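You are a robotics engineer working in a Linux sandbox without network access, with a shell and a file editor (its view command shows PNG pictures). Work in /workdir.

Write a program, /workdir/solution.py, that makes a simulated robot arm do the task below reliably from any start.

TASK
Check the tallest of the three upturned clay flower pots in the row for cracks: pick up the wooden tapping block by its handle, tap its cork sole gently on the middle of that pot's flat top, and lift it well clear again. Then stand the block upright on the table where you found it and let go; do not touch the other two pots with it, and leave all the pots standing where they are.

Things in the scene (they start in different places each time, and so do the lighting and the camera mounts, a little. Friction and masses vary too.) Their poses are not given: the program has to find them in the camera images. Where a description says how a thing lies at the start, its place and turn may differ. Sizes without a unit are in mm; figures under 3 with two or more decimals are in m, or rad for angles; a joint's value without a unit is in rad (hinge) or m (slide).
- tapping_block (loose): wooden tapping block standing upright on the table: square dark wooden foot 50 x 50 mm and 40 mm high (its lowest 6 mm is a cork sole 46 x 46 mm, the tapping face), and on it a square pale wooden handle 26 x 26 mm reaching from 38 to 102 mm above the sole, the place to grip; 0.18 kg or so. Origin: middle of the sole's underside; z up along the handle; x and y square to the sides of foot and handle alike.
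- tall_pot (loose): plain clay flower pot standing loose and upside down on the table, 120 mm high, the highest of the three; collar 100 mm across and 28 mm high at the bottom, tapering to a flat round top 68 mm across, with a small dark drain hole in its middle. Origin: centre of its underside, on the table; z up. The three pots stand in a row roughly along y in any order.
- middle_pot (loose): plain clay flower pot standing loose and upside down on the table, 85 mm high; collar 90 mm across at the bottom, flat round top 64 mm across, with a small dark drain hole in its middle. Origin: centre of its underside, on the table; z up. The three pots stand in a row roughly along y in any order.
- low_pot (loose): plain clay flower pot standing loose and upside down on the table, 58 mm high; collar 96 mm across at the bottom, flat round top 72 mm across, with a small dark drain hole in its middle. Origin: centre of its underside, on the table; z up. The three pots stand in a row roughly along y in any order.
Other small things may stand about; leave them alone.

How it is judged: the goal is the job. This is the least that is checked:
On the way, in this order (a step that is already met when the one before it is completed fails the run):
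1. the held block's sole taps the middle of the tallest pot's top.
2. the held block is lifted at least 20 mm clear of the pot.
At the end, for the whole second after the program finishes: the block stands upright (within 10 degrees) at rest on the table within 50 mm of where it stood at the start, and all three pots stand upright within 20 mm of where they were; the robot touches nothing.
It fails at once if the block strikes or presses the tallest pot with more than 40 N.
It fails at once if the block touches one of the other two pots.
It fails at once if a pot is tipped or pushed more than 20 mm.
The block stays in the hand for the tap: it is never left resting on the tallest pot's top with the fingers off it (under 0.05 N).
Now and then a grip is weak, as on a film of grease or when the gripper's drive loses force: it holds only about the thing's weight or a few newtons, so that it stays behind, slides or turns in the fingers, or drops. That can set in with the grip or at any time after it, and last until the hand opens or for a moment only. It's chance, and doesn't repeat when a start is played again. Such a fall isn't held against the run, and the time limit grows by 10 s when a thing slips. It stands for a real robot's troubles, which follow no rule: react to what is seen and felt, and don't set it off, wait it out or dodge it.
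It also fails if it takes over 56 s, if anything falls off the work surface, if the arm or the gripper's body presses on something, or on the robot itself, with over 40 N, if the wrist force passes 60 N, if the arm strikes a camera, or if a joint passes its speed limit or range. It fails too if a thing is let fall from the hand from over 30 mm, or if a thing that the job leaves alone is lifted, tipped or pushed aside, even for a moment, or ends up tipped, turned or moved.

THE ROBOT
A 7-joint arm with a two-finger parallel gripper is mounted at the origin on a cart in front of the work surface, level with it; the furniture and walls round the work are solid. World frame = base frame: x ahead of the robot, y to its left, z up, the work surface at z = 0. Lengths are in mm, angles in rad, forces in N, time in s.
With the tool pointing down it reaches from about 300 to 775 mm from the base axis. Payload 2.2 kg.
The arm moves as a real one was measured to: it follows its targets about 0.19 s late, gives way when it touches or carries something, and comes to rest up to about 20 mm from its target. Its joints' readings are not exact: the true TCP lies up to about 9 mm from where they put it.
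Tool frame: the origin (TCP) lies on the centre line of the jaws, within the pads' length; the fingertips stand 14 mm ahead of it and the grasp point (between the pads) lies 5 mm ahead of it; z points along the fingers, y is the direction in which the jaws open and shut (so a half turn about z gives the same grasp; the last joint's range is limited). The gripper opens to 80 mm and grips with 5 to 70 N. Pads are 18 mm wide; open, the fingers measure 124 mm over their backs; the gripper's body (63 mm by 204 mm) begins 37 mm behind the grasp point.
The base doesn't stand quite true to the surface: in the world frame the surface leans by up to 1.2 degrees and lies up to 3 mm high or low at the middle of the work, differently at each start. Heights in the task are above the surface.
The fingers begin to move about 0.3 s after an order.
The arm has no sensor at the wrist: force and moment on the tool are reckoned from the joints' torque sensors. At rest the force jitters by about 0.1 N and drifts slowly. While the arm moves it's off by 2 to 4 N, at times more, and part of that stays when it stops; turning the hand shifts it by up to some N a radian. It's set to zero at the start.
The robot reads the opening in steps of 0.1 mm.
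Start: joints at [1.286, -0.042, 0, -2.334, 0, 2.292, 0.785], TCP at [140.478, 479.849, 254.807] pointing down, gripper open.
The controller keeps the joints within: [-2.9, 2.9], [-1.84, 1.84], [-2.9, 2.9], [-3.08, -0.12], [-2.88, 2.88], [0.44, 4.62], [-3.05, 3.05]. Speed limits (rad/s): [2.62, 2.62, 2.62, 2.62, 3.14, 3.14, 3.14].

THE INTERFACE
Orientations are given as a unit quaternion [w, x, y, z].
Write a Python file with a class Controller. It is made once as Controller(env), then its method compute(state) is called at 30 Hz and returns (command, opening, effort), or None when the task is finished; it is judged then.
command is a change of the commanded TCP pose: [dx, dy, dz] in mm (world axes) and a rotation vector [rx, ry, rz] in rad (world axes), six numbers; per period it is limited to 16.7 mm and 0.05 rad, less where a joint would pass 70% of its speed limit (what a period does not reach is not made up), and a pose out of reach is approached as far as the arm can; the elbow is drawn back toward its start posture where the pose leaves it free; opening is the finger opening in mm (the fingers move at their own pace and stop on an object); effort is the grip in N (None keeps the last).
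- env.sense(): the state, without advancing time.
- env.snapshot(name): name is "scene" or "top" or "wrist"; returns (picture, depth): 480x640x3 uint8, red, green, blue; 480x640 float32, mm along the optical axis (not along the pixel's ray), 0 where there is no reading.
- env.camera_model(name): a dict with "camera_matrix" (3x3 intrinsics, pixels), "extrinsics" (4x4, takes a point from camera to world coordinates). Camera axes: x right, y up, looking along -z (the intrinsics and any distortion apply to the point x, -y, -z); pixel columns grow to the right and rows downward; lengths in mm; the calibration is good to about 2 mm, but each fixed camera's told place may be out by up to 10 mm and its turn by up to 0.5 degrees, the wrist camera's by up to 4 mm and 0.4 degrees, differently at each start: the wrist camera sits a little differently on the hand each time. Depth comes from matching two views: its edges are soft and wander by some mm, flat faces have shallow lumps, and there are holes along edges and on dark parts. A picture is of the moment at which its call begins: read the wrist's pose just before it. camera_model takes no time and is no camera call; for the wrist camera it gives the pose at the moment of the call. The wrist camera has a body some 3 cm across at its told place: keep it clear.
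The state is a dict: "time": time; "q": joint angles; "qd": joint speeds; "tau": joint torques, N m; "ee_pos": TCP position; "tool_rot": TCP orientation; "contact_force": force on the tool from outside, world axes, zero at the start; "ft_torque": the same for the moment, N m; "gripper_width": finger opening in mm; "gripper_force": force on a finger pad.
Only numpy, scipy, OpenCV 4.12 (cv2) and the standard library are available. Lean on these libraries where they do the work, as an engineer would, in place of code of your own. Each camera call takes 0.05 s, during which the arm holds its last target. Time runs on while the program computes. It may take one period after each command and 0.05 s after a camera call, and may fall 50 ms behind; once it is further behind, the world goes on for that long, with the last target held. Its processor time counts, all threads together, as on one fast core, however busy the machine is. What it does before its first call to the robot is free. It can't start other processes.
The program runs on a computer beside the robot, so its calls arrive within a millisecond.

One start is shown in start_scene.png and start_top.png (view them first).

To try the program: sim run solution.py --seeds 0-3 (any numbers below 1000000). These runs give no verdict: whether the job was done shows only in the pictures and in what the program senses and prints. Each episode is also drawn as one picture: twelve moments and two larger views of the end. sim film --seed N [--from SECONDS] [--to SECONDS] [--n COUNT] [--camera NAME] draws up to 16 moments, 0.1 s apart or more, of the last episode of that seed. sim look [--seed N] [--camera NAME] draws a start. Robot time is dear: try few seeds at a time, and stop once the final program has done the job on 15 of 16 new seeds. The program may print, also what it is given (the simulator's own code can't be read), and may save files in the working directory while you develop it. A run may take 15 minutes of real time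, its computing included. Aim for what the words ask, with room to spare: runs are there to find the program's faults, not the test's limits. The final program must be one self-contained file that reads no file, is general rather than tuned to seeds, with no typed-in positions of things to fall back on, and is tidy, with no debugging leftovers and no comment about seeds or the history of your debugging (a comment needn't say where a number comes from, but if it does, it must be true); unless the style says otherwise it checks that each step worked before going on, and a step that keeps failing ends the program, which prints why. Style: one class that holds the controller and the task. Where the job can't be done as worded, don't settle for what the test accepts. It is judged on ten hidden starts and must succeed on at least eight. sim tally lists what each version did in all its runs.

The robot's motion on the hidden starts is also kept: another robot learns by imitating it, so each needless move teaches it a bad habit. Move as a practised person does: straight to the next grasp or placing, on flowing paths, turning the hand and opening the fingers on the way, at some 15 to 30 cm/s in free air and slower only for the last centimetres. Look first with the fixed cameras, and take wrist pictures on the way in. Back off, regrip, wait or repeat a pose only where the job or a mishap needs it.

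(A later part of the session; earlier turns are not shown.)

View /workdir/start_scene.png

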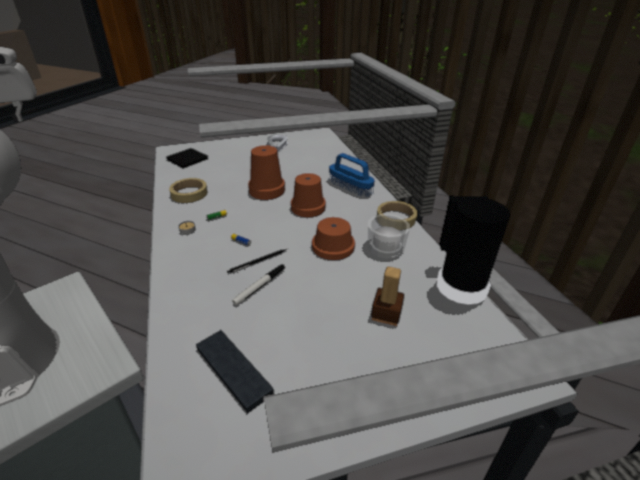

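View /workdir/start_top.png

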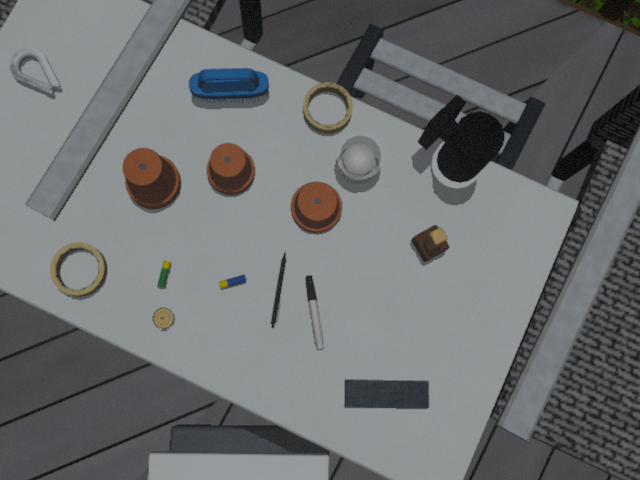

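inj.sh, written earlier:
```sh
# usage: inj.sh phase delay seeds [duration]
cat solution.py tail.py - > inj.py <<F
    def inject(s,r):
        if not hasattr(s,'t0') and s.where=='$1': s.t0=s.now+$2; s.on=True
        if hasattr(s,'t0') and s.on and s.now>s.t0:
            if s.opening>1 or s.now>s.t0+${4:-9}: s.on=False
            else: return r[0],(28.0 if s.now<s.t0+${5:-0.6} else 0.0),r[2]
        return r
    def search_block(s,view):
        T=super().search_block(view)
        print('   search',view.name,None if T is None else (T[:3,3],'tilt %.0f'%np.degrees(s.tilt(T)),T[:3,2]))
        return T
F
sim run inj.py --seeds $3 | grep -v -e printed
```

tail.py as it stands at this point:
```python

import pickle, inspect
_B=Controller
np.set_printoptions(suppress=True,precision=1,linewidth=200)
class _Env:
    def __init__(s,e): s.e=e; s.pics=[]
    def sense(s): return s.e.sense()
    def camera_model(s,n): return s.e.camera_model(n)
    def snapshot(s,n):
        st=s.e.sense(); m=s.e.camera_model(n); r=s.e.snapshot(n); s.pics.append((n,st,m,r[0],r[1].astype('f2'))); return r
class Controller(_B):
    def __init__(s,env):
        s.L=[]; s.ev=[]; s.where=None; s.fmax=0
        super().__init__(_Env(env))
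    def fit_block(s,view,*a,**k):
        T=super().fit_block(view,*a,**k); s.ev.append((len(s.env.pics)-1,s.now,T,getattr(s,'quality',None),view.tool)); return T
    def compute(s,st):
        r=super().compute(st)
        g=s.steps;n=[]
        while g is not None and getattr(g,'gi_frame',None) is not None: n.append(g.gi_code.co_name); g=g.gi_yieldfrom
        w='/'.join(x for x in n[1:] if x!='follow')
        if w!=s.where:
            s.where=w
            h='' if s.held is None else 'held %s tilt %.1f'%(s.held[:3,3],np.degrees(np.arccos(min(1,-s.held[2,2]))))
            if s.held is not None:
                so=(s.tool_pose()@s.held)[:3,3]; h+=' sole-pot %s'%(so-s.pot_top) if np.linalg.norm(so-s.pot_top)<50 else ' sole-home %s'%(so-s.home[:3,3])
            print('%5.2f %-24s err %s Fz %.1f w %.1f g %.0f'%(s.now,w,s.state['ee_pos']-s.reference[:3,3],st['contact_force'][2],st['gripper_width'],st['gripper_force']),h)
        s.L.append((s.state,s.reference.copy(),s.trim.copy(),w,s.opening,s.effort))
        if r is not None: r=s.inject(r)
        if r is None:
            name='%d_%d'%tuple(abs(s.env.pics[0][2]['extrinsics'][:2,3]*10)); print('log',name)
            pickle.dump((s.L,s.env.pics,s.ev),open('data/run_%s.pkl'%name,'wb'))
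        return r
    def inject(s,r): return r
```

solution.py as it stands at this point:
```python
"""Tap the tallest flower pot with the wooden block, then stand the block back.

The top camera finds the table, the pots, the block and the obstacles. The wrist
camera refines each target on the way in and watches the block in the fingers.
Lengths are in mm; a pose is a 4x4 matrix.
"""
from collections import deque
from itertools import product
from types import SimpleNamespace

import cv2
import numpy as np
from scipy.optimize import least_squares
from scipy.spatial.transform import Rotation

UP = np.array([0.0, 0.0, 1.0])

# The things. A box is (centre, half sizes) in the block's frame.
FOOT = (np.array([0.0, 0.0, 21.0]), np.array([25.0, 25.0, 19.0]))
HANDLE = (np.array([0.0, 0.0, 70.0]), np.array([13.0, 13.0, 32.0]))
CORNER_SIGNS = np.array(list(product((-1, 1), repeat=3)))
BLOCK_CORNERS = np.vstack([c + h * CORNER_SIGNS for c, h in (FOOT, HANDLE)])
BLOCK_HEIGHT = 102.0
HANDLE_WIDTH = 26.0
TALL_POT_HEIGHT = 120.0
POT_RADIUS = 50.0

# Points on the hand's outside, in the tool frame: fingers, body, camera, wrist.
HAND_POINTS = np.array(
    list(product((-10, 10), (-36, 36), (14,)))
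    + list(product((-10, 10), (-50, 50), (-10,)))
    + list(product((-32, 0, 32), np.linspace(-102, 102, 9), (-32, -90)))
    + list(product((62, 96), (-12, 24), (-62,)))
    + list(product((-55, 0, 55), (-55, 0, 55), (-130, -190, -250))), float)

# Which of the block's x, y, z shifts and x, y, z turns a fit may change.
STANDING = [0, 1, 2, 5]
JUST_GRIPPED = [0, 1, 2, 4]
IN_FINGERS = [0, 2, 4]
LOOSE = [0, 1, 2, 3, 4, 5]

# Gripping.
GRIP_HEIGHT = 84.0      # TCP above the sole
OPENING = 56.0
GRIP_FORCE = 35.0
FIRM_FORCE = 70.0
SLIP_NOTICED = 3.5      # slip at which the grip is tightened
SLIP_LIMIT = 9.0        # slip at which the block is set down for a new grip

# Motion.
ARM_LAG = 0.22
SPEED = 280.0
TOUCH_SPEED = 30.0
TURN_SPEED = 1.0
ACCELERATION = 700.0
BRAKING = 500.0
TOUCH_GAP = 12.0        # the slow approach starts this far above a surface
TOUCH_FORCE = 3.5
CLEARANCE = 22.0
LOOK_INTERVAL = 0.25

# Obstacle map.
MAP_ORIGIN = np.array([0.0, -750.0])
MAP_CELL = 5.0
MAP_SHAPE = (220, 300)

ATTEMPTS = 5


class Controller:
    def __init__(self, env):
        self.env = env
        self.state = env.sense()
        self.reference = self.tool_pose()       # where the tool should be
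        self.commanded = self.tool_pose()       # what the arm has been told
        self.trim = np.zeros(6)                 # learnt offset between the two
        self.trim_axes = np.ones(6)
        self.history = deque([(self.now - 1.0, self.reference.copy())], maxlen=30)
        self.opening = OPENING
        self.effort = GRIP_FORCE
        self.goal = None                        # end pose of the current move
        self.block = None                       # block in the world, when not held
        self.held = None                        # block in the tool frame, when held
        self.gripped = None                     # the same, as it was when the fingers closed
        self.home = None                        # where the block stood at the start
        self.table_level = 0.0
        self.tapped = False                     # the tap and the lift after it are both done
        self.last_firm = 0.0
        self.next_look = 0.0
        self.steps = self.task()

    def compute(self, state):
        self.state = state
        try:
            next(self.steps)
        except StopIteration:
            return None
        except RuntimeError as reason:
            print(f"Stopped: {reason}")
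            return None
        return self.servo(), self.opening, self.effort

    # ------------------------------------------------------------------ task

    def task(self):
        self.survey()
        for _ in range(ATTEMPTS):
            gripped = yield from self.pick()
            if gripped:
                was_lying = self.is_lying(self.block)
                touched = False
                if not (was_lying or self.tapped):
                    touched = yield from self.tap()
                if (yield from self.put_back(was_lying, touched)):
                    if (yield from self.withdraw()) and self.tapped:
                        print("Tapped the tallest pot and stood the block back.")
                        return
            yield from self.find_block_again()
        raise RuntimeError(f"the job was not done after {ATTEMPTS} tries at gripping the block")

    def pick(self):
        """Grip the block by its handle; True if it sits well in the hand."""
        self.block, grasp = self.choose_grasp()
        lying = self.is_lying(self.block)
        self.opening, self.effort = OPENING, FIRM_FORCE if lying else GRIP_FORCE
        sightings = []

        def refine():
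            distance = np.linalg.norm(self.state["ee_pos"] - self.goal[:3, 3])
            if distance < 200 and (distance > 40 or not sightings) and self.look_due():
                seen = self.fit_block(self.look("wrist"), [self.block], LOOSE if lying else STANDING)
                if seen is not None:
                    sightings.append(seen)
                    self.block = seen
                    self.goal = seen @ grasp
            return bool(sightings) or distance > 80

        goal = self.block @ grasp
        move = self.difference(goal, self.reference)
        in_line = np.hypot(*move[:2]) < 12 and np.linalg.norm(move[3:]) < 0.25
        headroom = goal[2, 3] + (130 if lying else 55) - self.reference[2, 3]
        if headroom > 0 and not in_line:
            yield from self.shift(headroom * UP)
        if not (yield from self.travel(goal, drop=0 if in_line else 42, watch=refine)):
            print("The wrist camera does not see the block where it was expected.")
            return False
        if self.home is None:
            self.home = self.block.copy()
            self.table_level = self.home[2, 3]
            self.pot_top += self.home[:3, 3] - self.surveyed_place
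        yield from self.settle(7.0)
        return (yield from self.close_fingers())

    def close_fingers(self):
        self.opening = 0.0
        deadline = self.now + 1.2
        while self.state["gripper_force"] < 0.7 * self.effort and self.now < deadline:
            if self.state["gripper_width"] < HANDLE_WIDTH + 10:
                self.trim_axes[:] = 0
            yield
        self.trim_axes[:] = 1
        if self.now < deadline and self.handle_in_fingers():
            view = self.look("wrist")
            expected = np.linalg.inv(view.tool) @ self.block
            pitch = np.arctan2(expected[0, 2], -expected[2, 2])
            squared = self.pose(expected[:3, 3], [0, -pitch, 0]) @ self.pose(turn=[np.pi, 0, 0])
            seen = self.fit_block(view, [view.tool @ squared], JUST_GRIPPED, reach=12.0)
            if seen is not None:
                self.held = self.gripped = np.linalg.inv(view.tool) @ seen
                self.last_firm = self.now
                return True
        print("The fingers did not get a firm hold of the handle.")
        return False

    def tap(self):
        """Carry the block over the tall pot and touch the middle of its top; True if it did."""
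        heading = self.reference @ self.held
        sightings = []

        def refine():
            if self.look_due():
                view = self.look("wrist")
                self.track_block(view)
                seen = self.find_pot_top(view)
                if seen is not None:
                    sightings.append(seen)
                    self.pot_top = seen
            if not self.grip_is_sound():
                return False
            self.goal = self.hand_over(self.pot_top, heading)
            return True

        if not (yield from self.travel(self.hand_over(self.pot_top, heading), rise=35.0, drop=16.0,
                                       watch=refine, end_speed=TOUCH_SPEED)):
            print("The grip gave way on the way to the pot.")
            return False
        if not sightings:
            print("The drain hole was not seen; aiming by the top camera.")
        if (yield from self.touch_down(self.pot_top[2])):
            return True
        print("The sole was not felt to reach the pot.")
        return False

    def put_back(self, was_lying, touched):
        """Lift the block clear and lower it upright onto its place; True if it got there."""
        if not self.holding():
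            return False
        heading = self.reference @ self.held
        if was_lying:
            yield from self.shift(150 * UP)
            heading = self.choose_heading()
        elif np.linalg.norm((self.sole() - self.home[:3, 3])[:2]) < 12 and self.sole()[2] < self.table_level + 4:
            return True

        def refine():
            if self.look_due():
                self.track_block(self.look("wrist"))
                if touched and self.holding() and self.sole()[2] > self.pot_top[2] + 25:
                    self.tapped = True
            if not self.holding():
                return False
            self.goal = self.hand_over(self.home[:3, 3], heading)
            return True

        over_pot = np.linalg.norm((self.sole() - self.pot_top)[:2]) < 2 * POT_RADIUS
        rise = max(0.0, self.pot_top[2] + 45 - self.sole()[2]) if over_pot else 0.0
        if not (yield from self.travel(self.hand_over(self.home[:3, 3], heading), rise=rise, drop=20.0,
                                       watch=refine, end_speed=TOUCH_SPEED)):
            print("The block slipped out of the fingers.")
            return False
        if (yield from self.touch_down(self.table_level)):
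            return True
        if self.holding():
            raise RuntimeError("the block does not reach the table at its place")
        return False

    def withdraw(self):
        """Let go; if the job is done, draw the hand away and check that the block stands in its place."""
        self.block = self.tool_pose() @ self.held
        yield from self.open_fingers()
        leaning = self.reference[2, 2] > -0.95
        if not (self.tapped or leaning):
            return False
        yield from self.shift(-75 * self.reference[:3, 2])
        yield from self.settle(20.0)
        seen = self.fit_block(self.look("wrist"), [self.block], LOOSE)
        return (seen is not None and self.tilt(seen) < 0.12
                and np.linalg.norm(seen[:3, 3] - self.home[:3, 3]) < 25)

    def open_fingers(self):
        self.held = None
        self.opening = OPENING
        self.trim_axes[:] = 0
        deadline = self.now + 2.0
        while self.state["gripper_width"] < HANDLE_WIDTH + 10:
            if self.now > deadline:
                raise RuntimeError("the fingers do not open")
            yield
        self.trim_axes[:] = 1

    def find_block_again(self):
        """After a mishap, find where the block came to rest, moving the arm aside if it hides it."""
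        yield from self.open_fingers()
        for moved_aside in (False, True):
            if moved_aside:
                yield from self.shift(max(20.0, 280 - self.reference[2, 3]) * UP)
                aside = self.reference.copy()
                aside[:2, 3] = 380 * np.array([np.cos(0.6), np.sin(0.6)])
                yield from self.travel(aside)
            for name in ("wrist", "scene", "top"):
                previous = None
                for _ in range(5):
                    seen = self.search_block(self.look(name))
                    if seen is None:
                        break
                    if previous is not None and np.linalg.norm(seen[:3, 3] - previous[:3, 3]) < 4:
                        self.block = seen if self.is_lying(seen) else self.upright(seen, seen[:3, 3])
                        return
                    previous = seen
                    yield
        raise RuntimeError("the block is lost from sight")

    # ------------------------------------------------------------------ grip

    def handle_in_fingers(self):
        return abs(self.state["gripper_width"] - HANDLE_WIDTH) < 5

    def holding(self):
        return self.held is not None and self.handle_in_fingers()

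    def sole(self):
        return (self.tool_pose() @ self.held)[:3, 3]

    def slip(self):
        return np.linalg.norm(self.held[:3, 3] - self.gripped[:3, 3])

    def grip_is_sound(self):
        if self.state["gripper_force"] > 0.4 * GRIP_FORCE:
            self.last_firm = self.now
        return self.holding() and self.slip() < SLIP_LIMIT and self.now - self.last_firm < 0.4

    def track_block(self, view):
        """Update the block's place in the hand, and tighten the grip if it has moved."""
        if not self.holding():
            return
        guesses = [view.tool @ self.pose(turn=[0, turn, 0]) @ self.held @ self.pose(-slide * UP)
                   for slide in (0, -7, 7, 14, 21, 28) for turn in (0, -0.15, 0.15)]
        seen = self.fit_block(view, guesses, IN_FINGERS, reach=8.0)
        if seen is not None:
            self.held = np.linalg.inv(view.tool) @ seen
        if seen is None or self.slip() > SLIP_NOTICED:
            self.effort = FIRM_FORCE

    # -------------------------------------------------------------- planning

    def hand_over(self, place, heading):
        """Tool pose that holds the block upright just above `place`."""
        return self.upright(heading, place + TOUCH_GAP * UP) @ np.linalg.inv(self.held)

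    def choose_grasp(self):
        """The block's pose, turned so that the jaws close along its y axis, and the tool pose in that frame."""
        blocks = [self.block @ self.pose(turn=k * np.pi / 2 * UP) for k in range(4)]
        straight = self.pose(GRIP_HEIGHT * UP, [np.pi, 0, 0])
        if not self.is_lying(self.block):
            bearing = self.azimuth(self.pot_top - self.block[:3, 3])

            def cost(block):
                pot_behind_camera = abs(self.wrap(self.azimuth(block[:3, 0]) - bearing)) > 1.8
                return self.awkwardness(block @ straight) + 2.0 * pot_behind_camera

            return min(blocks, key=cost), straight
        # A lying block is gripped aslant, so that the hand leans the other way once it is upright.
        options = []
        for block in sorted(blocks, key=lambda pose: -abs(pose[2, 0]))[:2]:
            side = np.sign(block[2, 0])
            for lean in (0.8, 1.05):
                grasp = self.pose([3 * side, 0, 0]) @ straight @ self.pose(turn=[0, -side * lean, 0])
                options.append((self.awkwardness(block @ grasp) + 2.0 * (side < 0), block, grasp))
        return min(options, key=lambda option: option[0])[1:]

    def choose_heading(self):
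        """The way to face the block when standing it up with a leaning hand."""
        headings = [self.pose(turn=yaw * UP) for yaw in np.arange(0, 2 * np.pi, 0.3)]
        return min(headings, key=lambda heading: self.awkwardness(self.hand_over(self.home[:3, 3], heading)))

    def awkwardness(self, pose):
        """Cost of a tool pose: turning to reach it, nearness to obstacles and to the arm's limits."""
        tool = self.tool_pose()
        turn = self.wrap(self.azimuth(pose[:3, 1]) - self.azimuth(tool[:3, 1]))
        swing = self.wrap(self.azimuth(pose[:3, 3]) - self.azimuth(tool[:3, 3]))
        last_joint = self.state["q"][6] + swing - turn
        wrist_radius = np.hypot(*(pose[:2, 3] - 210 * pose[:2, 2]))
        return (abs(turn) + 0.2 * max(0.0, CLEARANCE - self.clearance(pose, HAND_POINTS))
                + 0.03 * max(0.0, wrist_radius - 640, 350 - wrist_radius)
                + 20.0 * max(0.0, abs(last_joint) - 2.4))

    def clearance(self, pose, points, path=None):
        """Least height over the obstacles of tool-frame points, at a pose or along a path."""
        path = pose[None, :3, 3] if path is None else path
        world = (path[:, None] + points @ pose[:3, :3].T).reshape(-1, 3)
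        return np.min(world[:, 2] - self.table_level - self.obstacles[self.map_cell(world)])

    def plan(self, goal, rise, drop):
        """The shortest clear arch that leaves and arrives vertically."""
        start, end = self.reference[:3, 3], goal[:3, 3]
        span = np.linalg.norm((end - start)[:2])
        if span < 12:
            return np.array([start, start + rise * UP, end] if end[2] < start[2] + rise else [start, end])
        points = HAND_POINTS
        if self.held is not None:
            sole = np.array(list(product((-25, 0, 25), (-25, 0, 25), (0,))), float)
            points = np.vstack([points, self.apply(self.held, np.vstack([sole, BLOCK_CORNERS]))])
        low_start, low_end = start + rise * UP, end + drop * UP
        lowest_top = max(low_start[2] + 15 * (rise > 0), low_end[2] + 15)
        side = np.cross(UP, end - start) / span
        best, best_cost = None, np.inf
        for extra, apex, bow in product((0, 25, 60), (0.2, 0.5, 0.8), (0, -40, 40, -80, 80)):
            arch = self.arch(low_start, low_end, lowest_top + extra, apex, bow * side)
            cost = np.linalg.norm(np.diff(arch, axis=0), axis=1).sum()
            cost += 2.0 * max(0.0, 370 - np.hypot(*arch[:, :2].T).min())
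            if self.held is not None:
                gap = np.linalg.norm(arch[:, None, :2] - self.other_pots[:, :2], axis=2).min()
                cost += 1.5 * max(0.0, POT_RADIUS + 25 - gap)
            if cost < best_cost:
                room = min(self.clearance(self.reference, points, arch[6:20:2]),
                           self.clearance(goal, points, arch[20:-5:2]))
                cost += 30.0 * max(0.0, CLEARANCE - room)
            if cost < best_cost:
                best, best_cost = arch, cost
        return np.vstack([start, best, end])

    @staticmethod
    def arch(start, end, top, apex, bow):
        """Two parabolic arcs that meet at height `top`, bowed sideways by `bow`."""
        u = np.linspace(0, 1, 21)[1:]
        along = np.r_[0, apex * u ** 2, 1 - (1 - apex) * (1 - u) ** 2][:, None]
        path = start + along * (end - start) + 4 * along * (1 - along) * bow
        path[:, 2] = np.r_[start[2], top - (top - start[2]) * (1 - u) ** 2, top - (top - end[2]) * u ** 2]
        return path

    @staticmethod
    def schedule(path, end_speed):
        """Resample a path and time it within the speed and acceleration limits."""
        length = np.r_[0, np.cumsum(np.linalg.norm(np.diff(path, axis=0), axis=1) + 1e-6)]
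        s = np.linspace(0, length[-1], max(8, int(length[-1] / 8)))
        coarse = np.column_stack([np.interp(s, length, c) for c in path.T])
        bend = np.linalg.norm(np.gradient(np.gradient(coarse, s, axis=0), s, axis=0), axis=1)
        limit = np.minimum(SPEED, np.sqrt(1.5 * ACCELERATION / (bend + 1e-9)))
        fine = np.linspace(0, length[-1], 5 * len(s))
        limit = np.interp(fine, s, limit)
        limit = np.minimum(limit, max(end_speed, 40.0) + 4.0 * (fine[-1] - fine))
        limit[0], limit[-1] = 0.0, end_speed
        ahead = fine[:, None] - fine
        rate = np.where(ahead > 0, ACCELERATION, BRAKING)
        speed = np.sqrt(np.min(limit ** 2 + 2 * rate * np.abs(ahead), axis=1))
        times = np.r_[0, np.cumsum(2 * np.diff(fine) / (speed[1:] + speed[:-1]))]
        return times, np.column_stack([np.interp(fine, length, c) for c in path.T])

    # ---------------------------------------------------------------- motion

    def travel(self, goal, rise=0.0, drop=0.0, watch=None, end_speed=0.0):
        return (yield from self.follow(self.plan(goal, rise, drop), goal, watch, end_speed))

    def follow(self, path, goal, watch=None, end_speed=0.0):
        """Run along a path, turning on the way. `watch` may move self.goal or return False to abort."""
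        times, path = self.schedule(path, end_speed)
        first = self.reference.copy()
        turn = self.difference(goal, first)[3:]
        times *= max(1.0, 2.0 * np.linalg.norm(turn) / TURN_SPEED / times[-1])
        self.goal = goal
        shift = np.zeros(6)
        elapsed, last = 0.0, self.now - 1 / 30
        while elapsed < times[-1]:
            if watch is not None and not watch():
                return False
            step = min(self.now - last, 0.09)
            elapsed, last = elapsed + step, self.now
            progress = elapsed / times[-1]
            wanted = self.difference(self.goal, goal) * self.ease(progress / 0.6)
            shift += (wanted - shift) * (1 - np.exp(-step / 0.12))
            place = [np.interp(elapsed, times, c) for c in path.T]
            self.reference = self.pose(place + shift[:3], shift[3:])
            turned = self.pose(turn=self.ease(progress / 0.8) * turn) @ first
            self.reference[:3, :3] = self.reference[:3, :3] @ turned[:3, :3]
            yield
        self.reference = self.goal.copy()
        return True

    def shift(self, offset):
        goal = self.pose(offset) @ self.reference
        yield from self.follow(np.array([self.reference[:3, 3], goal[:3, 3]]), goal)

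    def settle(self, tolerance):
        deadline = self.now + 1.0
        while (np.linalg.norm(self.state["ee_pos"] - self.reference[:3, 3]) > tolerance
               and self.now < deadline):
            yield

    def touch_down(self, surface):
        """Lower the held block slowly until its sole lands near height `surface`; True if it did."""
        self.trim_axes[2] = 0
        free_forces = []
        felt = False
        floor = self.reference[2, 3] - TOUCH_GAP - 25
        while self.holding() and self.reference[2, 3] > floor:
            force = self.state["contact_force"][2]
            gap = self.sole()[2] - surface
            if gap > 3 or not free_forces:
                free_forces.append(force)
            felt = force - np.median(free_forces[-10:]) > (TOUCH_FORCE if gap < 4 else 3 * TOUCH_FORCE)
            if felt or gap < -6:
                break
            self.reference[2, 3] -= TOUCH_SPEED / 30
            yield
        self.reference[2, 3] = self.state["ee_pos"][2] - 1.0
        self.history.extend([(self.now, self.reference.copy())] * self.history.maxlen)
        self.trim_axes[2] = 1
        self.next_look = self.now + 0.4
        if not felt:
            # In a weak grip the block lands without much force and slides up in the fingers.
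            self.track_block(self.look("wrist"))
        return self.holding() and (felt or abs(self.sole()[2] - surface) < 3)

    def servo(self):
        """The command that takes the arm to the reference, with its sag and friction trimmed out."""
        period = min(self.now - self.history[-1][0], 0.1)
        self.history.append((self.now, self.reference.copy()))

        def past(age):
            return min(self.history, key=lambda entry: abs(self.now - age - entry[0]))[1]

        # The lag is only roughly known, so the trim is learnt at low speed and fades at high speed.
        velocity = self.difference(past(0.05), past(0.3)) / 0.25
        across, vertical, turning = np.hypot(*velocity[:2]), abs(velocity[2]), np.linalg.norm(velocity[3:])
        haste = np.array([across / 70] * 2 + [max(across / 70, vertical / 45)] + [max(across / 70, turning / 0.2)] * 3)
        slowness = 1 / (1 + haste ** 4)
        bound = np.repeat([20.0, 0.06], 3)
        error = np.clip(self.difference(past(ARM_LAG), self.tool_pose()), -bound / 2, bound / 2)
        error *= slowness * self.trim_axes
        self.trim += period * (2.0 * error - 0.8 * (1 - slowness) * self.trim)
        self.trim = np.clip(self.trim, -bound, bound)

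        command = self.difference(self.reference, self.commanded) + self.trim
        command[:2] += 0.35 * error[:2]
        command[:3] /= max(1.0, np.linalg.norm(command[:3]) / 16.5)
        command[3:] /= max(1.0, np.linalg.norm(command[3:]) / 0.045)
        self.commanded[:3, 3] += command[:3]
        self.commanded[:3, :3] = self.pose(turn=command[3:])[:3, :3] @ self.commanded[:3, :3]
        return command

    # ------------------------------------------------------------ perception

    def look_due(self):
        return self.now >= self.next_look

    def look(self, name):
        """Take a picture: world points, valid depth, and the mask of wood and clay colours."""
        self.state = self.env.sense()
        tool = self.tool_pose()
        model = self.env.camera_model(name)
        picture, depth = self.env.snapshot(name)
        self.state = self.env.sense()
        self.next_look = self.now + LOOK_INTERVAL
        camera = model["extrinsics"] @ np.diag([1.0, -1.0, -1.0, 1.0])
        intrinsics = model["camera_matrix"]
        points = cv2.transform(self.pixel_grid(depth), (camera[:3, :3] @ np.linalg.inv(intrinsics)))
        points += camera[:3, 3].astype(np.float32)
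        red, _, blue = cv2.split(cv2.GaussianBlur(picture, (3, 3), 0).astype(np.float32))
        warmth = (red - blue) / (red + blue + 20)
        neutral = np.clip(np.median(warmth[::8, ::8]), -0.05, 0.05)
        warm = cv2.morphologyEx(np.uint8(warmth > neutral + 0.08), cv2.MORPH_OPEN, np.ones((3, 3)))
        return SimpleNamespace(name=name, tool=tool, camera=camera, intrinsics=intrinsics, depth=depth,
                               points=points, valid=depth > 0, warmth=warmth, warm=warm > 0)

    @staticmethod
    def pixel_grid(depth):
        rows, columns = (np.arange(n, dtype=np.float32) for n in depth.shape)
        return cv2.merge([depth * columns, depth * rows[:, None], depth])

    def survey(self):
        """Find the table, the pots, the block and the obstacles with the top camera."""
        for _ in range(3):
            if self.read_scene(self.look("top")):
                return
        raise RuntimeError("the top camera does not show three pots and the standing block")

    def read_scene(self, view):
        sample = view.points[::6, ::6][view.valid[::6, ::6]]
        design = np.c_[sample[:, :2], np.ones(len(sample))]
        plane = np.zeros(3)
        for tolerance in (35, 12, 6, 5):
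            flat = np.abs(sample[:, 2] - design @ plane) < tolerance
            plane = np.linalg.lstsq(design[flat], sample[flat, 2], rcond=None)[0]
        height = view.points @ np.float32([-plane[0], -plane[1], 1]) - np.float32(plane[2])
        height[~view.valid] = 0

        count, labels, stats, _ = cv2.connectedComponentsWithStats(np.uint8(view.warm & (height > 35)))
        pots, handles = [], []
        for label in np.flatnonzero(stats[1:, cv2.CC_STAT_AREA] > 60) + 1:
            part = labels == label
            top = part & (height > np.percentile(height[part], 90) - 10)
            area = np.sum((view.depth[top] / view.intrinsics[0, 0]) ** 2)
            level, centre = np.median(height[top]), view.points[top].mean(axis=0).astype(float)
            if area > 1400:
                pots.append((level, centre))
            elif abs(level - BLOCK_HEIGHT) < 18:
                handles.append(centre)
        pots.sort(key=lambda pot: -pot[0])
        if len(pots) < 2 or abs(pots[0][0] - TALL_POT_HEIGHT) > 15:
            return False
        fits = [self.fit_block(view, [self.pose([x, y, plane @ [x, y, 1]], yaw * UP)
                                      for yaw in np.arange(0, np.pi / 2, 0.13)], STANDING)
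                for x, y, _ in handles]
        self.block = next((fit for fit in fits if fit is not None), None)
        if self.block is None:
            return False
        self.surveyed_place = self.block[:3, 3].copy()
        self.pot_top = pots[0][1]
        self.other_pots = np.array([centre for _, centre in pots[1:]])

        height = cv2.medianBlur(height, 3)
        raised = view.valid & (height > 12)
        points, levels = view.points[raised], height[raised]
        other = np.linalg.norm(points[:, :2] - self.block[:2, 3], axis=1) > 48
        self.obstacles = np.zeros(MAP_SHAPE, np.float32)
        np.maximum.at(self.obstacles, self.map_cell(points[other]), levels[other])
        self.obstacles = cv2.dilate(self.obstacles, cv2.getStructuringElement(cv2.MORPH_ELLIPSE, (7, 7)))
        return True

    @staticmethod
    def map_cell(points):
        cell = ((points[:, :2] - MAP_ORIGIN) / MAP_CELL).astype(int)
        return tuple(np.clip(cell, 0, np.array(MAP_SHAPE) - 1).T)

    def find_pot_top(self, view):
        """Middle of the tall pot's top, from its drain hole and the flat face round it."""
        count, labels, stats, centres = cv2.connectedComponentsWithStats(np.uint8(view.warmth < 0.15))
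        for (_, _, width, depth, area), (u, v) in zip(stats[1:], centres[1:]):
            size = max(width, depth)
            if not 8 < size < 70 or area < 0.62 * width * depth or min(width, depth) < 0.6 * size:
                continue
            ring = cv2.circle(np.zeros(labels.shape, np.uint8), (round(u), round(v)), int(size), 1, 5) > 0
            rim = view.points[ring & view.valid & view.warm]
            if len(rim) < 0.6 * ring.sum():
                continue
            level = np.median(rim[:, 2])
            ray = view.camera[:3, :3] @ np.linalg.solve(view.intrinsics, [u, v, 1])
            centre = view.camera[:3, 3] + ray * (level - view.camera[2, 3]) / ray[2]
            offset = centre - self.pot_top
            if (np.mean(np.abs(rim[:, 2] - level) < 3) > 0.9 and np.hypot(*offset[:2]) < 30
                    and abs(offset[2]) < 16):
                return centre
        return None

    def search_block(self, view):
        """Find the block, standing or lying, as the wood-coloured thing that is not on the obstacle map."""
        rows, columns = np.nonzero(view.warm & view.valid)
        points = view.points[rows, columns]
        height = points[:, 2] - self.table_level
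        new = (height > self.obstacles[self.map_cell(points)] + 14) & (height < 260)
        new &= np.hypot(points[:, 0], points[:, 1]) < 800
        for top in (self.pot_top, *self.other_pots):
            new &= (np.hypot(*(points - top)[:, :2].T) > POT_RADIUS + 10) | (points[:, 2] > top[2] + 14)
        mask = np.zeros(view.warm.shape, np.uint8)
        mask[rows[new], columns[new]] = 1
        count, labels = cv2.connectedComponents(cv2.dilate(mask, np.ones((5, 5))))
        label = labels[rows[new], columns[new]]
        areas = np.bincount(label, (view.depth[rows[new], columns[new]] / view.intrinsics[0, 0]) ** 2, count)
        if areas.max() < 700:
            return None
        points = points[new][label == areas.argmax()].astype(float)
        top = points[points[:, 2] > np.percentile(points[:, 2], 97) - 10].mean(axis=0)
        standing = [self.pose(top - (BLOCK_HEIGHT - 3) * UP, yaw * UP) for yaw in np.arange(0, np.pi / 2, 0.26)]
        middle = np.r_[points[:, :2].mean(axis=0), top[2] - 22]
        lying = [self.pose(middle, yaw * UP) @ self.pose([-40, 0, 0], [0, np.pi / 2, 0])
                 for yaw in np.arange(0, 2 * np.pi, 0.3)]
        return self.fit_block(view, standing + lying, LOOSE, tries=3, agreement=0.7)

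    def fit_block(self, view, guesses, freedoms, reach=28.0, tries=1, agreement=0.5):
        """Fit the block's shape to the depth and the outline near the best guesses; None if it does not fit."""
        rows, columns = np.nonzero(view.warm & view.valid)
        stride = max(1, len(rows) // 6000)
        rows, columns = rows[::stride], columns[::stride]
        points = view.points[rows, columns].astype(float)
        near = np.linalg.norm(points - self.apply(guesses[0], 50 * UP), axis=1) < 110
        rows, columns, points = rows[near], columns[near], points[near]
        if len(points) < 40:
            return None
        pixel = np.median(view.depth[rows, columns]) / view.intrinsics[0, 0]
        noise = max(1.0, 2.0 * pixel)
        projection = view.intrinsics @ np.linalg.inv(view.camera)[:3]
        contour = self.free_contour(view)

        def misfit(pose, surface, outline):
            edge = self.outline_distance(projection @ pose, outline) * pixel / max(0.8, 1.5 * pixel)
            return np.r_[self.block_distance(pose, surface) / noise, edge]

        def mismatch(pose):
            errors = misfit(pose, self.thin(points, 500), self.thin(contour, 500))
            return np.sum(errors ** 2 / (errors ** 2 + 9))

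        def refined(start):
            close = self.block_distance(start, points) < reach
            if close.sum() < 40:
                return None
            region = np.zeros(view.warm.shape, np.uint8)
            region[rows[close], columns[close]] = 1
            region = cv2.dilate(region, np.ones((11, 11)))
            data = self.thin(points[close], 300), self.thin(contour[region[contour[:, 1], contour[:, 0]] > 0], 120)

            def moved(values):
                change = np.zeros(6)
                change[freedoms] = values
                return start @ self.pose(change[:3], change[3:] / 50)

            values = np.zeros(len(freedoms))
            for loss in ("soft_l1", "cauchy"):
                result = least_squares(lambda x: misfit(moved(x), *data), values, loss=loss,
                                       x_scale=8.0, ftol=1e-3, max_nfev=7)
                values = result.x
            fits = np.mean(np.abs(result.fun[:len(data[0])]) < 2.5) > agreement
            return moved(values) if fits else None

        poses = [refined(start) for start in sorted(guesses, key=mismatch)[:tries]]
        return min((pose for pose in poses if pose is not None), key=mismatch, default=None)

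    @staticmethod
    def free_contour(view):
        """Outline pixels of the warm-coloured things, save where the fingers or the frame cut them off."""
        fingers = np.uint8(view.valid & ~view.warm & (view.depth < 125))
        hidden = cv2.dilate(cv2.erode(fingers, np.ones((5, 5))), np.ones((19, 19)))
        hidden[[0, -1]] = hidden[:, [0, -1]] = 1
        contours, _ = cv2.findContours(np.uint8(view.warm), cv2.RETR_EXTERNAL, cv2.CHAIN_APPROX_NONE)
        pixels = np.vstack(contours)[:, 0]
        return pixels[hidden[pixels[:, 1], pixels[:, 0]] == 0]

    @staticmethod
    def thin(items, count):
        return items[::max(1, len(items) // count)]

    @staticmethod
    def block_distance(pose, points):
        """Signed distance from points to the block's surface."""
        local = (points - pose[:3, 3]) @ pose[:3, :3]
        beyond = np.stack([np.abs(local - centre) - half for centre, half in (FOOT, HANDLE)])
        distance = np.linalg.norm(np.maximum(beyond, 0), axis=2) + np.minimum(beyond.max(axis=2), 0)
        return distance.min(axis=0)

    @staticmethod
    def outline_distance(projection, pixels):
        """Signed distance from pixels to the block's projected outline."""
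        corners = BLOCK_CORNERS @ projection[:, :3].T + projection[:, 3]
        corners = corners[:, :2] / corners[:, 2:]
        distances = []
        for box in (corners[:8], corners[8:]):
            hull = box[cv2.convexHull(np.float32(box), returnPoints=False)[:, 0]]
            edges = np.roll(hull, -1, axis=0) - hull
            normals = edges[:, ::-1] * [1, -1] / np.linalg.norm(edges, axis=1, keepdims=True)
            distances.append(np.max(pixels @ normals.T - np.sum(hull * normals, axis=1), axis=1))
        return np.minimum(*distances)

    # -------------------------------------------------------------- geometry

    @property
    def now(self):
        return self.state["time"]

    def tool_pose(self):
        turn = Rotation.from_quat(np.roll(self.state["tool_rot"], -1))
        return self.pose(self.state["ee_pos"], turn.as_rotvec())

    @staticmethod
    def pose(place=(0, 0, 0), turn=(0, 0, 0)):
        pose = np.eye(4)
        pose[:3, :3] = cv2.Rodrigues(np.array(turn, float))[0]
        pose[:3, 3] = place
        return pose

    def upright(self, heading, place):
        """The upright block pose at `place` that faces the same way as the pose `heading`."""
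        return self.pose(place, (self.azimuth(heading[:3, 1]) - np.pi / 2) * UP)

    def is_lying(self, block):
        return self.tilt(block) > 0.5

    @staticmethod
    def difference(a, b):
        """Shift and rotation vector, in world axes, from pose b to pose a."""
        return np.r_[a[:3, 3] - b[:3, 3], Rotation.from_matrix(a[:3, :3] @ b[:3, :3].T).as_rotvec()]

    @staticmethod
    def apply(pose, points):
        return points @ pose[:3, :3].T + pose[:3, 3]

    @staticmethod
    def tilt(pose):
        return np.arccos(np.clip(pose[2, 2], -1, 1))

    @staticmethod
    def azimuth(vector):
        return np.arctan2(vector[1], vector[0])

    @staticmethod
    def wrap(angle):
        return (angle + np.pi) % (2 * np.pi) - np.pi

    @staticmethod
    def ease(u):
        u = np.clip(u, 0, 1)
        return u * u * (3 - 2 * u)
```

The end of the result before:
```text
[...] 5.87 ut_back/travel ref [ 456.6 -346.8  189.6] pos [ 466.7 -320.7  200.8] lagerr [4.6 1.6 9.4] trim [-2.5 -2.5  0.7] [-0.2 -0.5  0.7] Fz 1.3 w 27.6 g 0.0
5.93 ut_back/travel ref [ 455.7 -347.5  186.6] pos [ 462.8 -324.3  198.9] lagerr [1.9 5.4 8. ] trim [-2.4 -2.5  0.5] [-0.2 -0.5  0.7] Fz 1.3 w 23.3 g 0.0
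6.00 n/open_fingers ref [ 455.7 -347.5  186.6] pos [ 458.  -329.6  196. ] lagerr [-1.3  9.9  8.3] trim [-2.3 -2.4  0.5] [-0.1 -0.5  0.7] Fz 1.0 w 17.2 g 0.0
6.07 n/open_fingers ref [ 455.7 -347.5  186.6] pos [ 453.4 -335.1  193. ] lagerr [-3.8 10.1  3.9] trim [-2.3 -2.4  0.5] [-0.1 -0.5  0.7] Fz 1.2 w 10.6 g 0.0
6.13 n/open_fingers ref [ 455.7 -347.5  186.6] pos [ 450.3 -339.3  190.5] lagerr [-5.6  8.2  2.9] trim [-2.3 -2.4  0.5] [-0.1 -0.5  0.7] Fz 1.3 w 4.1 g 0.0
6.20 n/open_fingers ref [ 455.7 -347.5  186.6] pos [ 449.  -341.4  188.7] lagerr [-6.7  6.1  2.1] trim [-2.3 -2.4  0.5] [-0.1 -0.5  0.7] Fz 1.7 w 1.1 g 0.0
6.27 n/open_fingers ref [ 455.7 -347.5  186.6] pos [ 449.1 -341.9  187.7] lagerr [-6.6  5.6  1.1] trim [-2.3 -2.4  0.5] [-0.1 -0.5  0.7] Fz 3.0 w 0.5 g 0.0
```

```bash
cd /workdir; cat edlib.py - > e3.py <<'E'
between("        free_forces = []\n","        self.reference[2, 3] = self.state[\"ee_pos\"][2] - 1.0",'''        free_forces = [self.state["contact_force"][2]]
        heights = deque(maxlen=3)
        felt = False
        floor = self.reference[2, 3] - TOUCH_GAP - 25
        while self.holding() and self.reference[2, 3] > floor:
            force = self.state["contact_force"][2]
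            heights.append(self.state["ee_pos"][2])
            stalled = len(heights) == 3 and heights[0] - heights[-1] < 0.4 * TOUCH_SPEED * 2 / 30
            excess = force - np.median(free_forces[-10:])
            felt = excess > (TOUCH_FORCE if stalled else 3 * TOUCH_FORCE)
            if felt or self.sole()[2] < surface - 7:
                break
            if not stalled:
                free_forces.append(force)
            self.reference[2, 3] -= TOUCH_SPEED / 30
            yield
''')
rep("return self.holding() and (felt or abs(self.sole()[2] - surface) < 3)","return self.holding() and abs(self.sole()[2] - surface) < (12 if felt else 3)")
rep('''        last_joint = self.state["q"][6] + swing - turn
''','''        last_joint = self.wrap(self.azimuth(tool[:3, 3]) - self.azimuth(tool[:3, 1]) - np.pi / 4) + swing - turn
''')
rep("wrist_radius - 640, 350","wrist_radius - 620, 350")
rep('''            elapsed, last = elapsed + step, self.now
''','''            joint_load = np.max(np.abs(self.state["qd"]) / JOINT_SPEED_LIMITS)
            elapsed, last = elapsed + step * np.interp(joint_load, [0.45, 0.65], [1.0, 0.4]), self.now
''')
rep("TURN_SPEED = 1.0\n","TURN_SPEED = 1.0\nJOINT_SPEED_LIMITS = np.array([2.62, 2.62, 2.62, 2.62, 3.14, 3.14, 3.14])\n")
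rep('''        bound = np.repeat([20.0, 0.06], 3)
        error = np.clip(self.difference(past(ARM_LAG), self.tool_pose()), -bound / 2, bound / 2)''','''        bound = np.repeat([40.0, 0.12], 3)
        error = np.clip(self.difference(past(ARM_LAG), self.tool_pose()), -bound / 4, bound / 4)''')
rep("self.tilt(seen) < 0.12","self.tilt(seen) < 0.2")
open('solution.py','w').write(s)
E
python3 e3.py; sed -i 's/pickle.dump((s.L,s.env.pics,s.ev)/pickle.dump((s.L,s.env.pics[:30],s.ev)/' tail.py; rm data/run_*
python3 -c "
import numpy as np
print((1.286-(1.286-np.pi/2)-np.pi/4))"
bash inj.sh tap/travel 0.75 22-23;  bash inj.sh tap/touch_down 0.3 24; bash inj.sh put_back/travel 1.0 25-26
```

```text
0.7853981633974483
seed 22: ran (32.75 s, 0.42 s of it while the program computed)
  peaks (forces smoothed over 0.04 s; joint_speed as a share of its limit): {'wrist_N': 4.4, 'joint_speed': 0.7}
     0.05 pick/travel              err [-0.5  0.6  0. ] Fz 0.0 w 80.5 g 0 
     4.29 pick/close_fingers       err [1.  2.6 3. ] Fz 1.0 w 56.0 g 0 
     5.01 tap/travel               err [ 2.5 -2.6 -4.6] Fz -1.0 w 25.9 g 35 held [ 0.3  1.4 79.1] tilt 2.5 sole-home [ 4.2 -2.   1. ]
    The grip gave way on the way to the pot.
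     6.28 put_back/travel          err [ -4.3 -33.4  -5.2] Fz 0.6 w 27.8 g 0 held [-16.1   1.4 104.1] tilt 2.2 sole-home [ 74.2 127.7 128.4]
    The block slipped out of the fingers.
     6.79 find_block_again/open_fingers err [27.6 45.2  0.5] Fz 0.3 w 20.4 g 0 
       search wrist (array([ 451.3, -250.7,   34.2]), 'tilt 101', array([-0.9,  0.2, -0.2]))
     7.54 find_block_again         err [1.9 0.4 0.2] Fz -0.8 w 36.2 g 0 
       search wrist (array([ 451.3, -250.9,   34. ]), 'tilt 101', array([-0.9,  0.2, -0.2]))
     7.69 pick/travel              err [ 2.  -0.1  0.1] Fz -1.0 w 51.1 g 0 
    11.44 pick/settle              err [ 0.3 -0.6 13.8] Fz 0.3 w 56.0 g 0 
    11.71 pick/close_fingers       err [ 0.6 -0.2  6.7] Fz 0.0 w 56.0 g 0 
    12.43 put_back/shift           err [ 0.4 -0.3 -0.8] Fz 1.0 w 25.9 g 68 held [70.9  0.6 44.5] tilt 60.0 sole-home [-17.4 160.9  27.4]
    13.57 put_back/travel          err [-0.7  3.4 -3.5] Fz -2.1 w 25.9 g 68 held [70.8  0.6 44.9] tilt 59.7 sole-home [-18.5 163.6 175.1]
    18.21 put_back/touch_down      err [-0.4  1.3  5.8] Fz 1.5 w 25.9 g 68 held [71.1  0.6 44.5] tilt 60.0 sole-home [ 8.9 10.  17.4]
    18.98 withdraw/open_fingers    err [ 1.  -0.1  1. ] Fz 5.8 w 25.9 g 68 
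    19.44 withdraw/shift           err [ 1.5 -2.4  3.5] Fz 2.1 w 38.3 g 0 
       search wrist (array([ 465.8, -402.2,    5.6]), 'tilt 1', array([0., 0., 1.]))
    20.34 find_block_again         err [ 9.1 -0.7  1. ] Fz 3.2 w 56.0 g 0 
       search wrist (array([ 466.3, -402.2,    5.5]), 'tilt 1', array([0., 0., 1.]))
    20.48 pick/shift               err [5.5 0.6 2.3] Fz 2.1 w 56.0 g 0 
    20.93 pick/travel              err [ 0.8  1.  -8.4] Fz 1.8 w 56.0 g 0 
    23.00 pick/settle              err [-0.1  3.6  8.4] Fz 0.7 w 56.0 g 0 
    23.20 pick/close_fingers       err [1.6 1.8 6.2] Fz 0.1 w 56.0 g 0 
    23.92 tap/travel               err [ 2.7 -1.  -3.7] Fz 4.6 w 25.9 g 35 held [-9.8  1.6 80. ] tilt 6.5 sole-home [ 2.7 -3.9  0.6]
    25.92 tap/touch_down           err [-6.5 17.2 24.3] Fz 0.4 w 25.9 g 35 held [-10.4   1.6  80.1] tilt 6.8 sole-pot [-8.6 27.3 35.8]
    26.82 put_back/travel          err [1.5 3.2 0.2] Fz 4.1 w 25.9 g 35 held [-10.4   1.6  80.1] tilt 6.8 sole-pot [ 1.8 11.9  3.5]
    29.02 put_back/touch_down      err [-4.2 12.5 18.2] Fz -0.1 w 25.9 g 35 held [-9.7  1.6 80.2] tilt 6.4 sole-home [-6.2 22.8 29.7]
    30.05 withdraw/open_fingers    err [1.9 1.2 1. ] Fz 4.4 w 25.9 g 35 
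    30.52 withdraw/shift           err [ 3.5 -1.1  6.4] Fz -0.9 w 38.3 g 0 
    Tapped the tallest pot and stood the block back.
    31.37                          err [ 1.4 -0.7  6.7] Fz 0.6 w 56.0 g 0 
    log 3355_982
seed 23: ran (37.4 s, 0.9 s of it while the program computed)
  peaks (forces smoothed over 0.04 s; joint_speed as a share of its limit): {'wrist_N': 3.48, 'joint_speed': 0.69}
     0.05 pick/travel              err [-0.5  0.6 -0. ] Fz 0.0 w 80.5 g 0 
     4.07 pick/close_fingers       err [0.3 1.8 4.5] Fz 1.4 w 56.0 g 0 
     4.78 tap/travel               err [ 3.4 -2.4 -4.3] Fz -1.2 w 25.7 g 35 held [ 1.   1.6 79.6] tilt 3.0 sole-home [ 4.6 -0.4  0.9]
    The grip gave way on the way to the pot.
     6.05 put_back/travel          err [ -6.  -31.4  -6.8] Fz -0.1 w 27.8 g 0 held [-16.8   1.6 107.2] tilt 3.4 sole-home [ 65.8 137.1 125.2]
    The block slipped out of the fingers.
     6.57 find_block_again/open_fingers err [23.1 47.9 -1.2] Fz 1.8 w 20.4 g 0 
       search wrist (array([ 522.3, -138.8,   33.5]), 'tilt 92', array([-0.9,  0.5, -0. ]))
     7.32 find_block_again         err [ 4.3 -0.2 -1.9] Fz 0.7 w 36.2 g 0 
       search wrist (array([ 522.6, -138.5,   33.4]), 'tilt 92', array([-0.9,  0.5, -0. ]))
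     7.46 pick/travel              err [ 4.4 -0.7 -2. ] Fz 0.5 w 50.3 g 0 
    12.53 pick/close_fingers       err [ 0.  -0.5  6.8] Fz 2.5 w 56.0 g 0 
    13.25 put_back/shift           err [ 1.1  0.7 -1.4] Fz 2.2 w 25.6 g 70 held [69.9  2.2 43.2] tilt 60.1 sole-home [ -1.8 197.9  22.5]
    14.70 put_back/travel          err [ -4.1   3.  -12.9] Fz 0.8 w 25.6 g 70 held [69.8  2.2 43.2] tilt 60.2 sole-home [ -8.4 196.9 158.7]
    19.08 put_back/touch_down      err [-33.    1.1  -2.3] Fz -4.1 w 25.6 g 70 held [70.4  2.2 43.5] tilt 60.0 sole-home [-33.2   2.7   8.6]
    19.68 withdraw/open_fingers    err [-25.9   2.5   1. ] Fz 0.8 w 25.6 g 70 
    20.15 withdraw/shift           err [-26.4   2.4  -0.1] Fz -2.3 w 38.0 g 0 
    20.95 withdraw/settle          err [-30.    5.2 -12.8] Fz -2.5 w 56.0 g 0 
       search wrist (array([ 496.7, -323.4,   14.1]), 'tilt 2', array([0., 0., 1.]))
    22.05 find_block_again         err [-36.2   0.8  -0.3] Fz -3.8 w 56.0 g 0 
       search wrist (array([ 496.1, -323.1,   14.1]), 'tilt 2', array([0., 0., 1.]))
    22.20 pick/shift               err [-36.8   0.5  -0.3] Fz -3.3 w 56.0 g 0 
    22.68 pick/travel              err [-38.8   1.1  -9.5] Fz -4.2 w 56.0 g 0 
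    24.78 pick/settle              err [-79.2  64.8 -19.4] Fz 1.1 w 56.0 g 0 
    25.78 pick/close_fingers       err [-78.6  60.1  -3.5] Fz -0.6 w 56.0 g 0 
    The fingers did not get a firm hold of the handle.
    26.98 find_block_again/open_fingers err [-81.   70.3  -3.3] Fz -0.2 w 0.5 g 0 
       search wrist (array([ 496.8, -327.8,   10.6]), 'tilt 3', array([-0. ,  0.1,  1. ]))
    27.73 find_block_again         err [-81.   70.3  -3.3] Fz -0.2 w 36.2 g 0 
       search wrist (array([ 496.6, -327.8,   10.7]), 'tilt 3', array([-0. ,  0.1,  1. ]))
    27.91 pick/travel              err [-81.2  70.6  -3.3] Fz -0.2 w 53.1 g 0 
    28.12 pick/settle              err [-82.5  73.3  -2.4] Fz -1.2 w 56.0 g 0 
    29.12 pick/close_fingers       err [-88.   92.2  -2.6] Fz -0.1 w 56.0 g 0 
    The fingers did not get a firm hold of the handle.
    30.32 find_block_again/open_fingers err [-92.1  96.5  -1.5] Fz -0.4 w 0.5 g 0 
       search wrist None
       search scene (array([ 489.7, -320.9,    6.4]), 'tilt 1', array([-0.,  0.,  1.]))
    31.21 find_block_again         err [-92.1  96.5  -1.5] Fz -0.2 w 36.2 g 0 
       search scene (array([ 490.1, -320.6,    6.7]), 'tilt 1', array([-0.,  0.,  1.]))
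    31.35 pick/shift               err [-92.1  96.5  -2.2] Fz -0.3 w 55.7 g 0 
    32.08 pick/travel              err [-87.1  94.8 -13.4] Fz -0.1 w 56.0 g 0 
    32.77 pick/settle              err [-97.   91.4  -5.6] Fz 0.5 w 56.0 g 0 
    33.77 pick/close_fingers       err [-88.3  93.5  -2.7] Fz -1.3 w 56.0 g 0 
    The fingers did not get a firm hold of the handle.
    34.98 find_block_again/open_fingers err [-91.1  98.9  -1.6] Fz 0.4 w 0.5 g 0 
       search wrist None
       search scene (array([ 490.5, -320.5,    6.2]), 'tilt 1', array([-0.,  0.,  1.]))
    35.85 find_block_again         err [-91.2  98.7  -1.5] Fz 0.2 w 36.2 g 0 
       search scene (array([ 489.4, -320.4,    6.7]), 'tilt 0', array([-0.,  0.,  1.]))
    Stopped: the job was not done after 5 tries at gripping the block
    36.00                          err [-91.2  98.7  -1.5] Fz 0.1 w 55.7 g 0 
    log 2980_845
seed 22 drawn, picture: /workdir/pics/film_34_22.png
seed 23 drawn, picture: /workdir/pics/film_34_23.png
2 run
seed 24: ran (13.27 s, 0.11 s of it while the program computed)
  peaks (forces smoothed over 0.04 s; joint_speed as a share of its limit): {'wrist_N': 8.89, 'joint_speed': 0.42}
     0.05 pick/travel              err [-0.5  0.6  0. ] Fz 0.0 w 80.5 g 0 
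     3.73 pick/settle              err [0.2 3.5 8.7] Fz -0.2 w 56.0 g 0 
     3.76 pick/close_fingers       err [0.1 2.7 6. ] Fz 0.1 w 56.0 g 0 
     4.47 tap/travel               err [ 2.7 -1.5 -4.1] Fz -1.2 w 25.9 g 35 held [ 1.1 -1.9 80.3] tilt 1.3 sole-home [ 0.2 -1.   0.4]
     6.54 tap/touch_down           err [-5.7  2.7  8.9] Fz -0.6 w 25.9 g 35 held [ 1.2 -1.9 80.6] tilt 1.2 sole-pot [-5.5  2.6 19.9]
     7.62 put_back/travel          err [ 2.5 -0.9 -1.5] Fz 1.9 w 28.0 g 0 held [ 2.9 -1.9 74.4] tilt 1.2 sole-pot [ 1.8  0.6 -2.8]
     9.94 put_back/touch_down      err [-3.7  5.4  8.8] Fz -0.9 w 25.6 g 70 held [ 1.8 -1.9 70.2] tilt 2.0 sole-home [-5.3  6.1 20. ]
    10.61 withdraw/open_fingers    err [-0.1  0.8  1. ] Fz 11.8 w 25.6 g 70 
    11.07 withdraw/shift           err [1.7 0.2 0.7] Fz 0.6 w 38.0 g 0 
    Tapped the tallest pot and stood the block back.
    11.93                          err [ 6.  -2.7 -4. ] Fz 0.3 w 56.0 g 0 
    log 3048_1155
seed 24 drawn, picture: /workdir/pics/film_35_24.png
1 run
seed 25: ran (18.32 s, 0.71 s of it while the program computed)
  peaks (forces smoothed over 0.04 s; joint_speed as a share of its limit): {'wrist_N': 3.59, 'joint_speed': 0.39}
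     0.05 pick/travel              err [-0.5  0.6  0. ] Fz 0.0 w 80.5 g 0 
     4.10 pick/close_fingers       err [0.7 2.4 1.8] Fz 1.3 w 56.0 g 0 
     4.82 tap/travel               err [ 3.5 -2.3 -4.1] Fz -0.1 w 25.9 g 35 held [ 0.6 -1.  79.9] tilt 2.3 sole-home [ 2.6 -1.4  0.8]
     6.60 tap/touch_down           err [-1.2  6.3 14.4] Fz -0.4 w 25.9 g 35 held [ 1.3 -1.  80. ] tilt 1.8 sole-pot [-1.8  8.  25.5]
     7.13 put_back/travel          err [ 0.7 -1.3  0.2] Fz 4.2 w 25.9 g 35 held [ 1.3 -1.  80. ] tilt 1.8 sole-pot [ 0.3 -1.2  1.7]
     9.20 find_block_again/open_fingers err [ 0.   3.1 -2.7] Fz 1.2 w 20.4 g 0 
       search wrist (array([ 384.5, -320.7,   30.3]), 'tilt 81', array([1. , 0.2, 0.2]))
     9.95 find_block_again         err [ 3.9  0.4 -5. ] Fz 0.4 w 36.2 g 0 
       search wrist (array([ 384.4, -320.2,   30.8]), 'tilt 81', array([1. , 0.2, 0.2]))
    10.10 pick/shift               err [ 3.9  0.4 -5.9] Fz 0.8 w 51.1 g 0 
    10.90 pick/travel              err [ 5.2 -2.9 -3.4] Fz 1.9 w 56.0 g 0 
    14.00 pick/close_fingers       err [ 0.  -0.8  2.3] Fz 2.4 w 56.0 g 0 
    The fingers did not get a firm hold of the handle.
    15.20 find_block_again/open_fingers err [ 1.1  1.1 -0.7] Fz 1.8 w 0.5 g 0 
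       search wrist (array([ 389.1, -317.1,   20.8]), 'tilt 78', array([1. , 0.2, 0.2]))
    15.95 find_block_again         err [ 1.2  1.  -1.1] Fz 1.7 w 36.2 g 0 
       search wrist (array([ 388.4, -316.8,   21.3]), 'tilt 79', array([1. , 0.2, 0.2]))
    The wrist camera does not see the block where it was expected.
       search wrist (array([ 388.5, -316.8,   21.5]), 'tilt 79', array([1. , 0.2, 0.2]))
       search wrist (array([ 388.1, -314.8,   21.1]), 'tilt 78', array([1. , 0.2, 0.2]))
    The wrist camera does not see the block where it was expected.
       search wrist (array([ 388.6, -316.6,   21.4]), 'tilt 79', array([1. , 0.2, 0.2]))
       search wrist (array([ 387.9, -313.2,   21.2]), 'tilt 79', array([1. , 0.2, 0.2]))
    The wrist camera does not see the block where it was expected.
       search wrist (array([ 388.5, -316.8,   21.3]), 'tilt 79', array([1. , 0.2, 0.2]))
       search wrist (array([ 388.7, -316.7,   21.1]), 'tilt 78', array([1. , 0.2, 0.2]))
    Stopped: the job was not done after 5 tries at gripping the block
    16.92                          err [ 0.8  0.1 -1.1] Fz 1.0 w 56.0 g 0 
    log 3260_771
seed 26: ran (24.57 s, 0.26 s of it while the program computed)
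  peaks (forces smoothed over 0.04 s; joint_speed as a share of its limit): {'wrist_N': 4.51, 'joint_speed': 0.68}
     0.05 pick/travel              err [-0.5  0.6 -0. ] Fz 0.0 w 80.5 g 0 
     3.98 pick/settle              err [-1.3 16.2 11.1] Fz -0.8 w 56.0 g 0 
     4.32 pick/close_fingers       err [-0.1  6.5  1.1] Fz -0.7 w 56.0 g 0 
     5.03 tap/travel               err [ 0.6  0.9 -3.5] Fz 1.3 w 25.9 g 35 held [-3.5  0.5 81. ] tilt 1.9 sole-home [-1.1 -1.9  0.4]
     7.92 tap/touch_down           err [-10.2  12.4   5. ] Fz -2.7 w 25.9 g 35 held [-2.9  0.5 81.2] tilt 1.5 sole-pot [-9.3 14.6 16. ]
     8.58 put_back/travel          err [0.3 4.1 0.2] Fz 1.7 w 25.9 g 35 held [-2.9  0.5 81.2] tilt 1.5 sole-pot [ 0.4  4.1 -0.4]
    The block slipped out of the fingers.
    10.62 find_block_again/open_fingers err [17.7 40.2 10.1] Fz -0.2 w 23.3 g 0 
       search wrist None
       search scene (array([527.3,  47.2,  17.2]), 'tilt 90', array([-0.5,  0.9,  0. ]))
    11.42 find_block_again         err [ 0.6 11.   2.2] Fz -1.0 w 36.2 g 0 
       search scene (array([528.6,  47.5,  17.2]), 'tilt 90', array([-0.5,  0.9,  0. ]))
    11.57 pick/travel              err [ 0.3 10.1  2.3] Fz -1.8 w 54.5 g 0 
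    15.94 pick/settle              err [ 0.4 -0.4 35.9] Fz -0.4 w 56.0 g 0 
    16.94 pick/close_fingers       err [ 0.4 -0.1 13.9] Fz 1.7 w 56.0 g 0 
    17.66 put_back/shift           err [ 1.3 -0.8  2.7] Fz 3.2 w 25.6 g 70 held [54.2  1.5 62.6] tilt 45.7 sole-home [146.5 374.3  18.4]
    18.81 put_back/travel          err [-2.1 -0.1 10.4] Fz -1.7 w 25.6 g 70 held [54.   1.5 62.7] tilt 45.8 sole-home [141.8 373.4 173.4]
    21.93 put_back/touch_down      err [-7.9  3.2 35.2] Fz -1.4 w 25.6 g 70 held [54.2  1.5 62.6] tilt 45.7 sole-home [ 0.1  7.1 46.5]
    Stopped: the block does not reach the table at its place
    23.21                          err [-1.2  0.1 -0.5] Fz -0.1 w 25.6 g 70 held [54.2  1.5 62.7] tilt 45.7 sole-home [ 0.1  0.3 11.3]
    log 3044_1097
seed 25 drawn, picture: /workdir/pics/film_37_25.png
seed 26 drawn, picture: /workdir/pics/film_37_26.png
2 run
```

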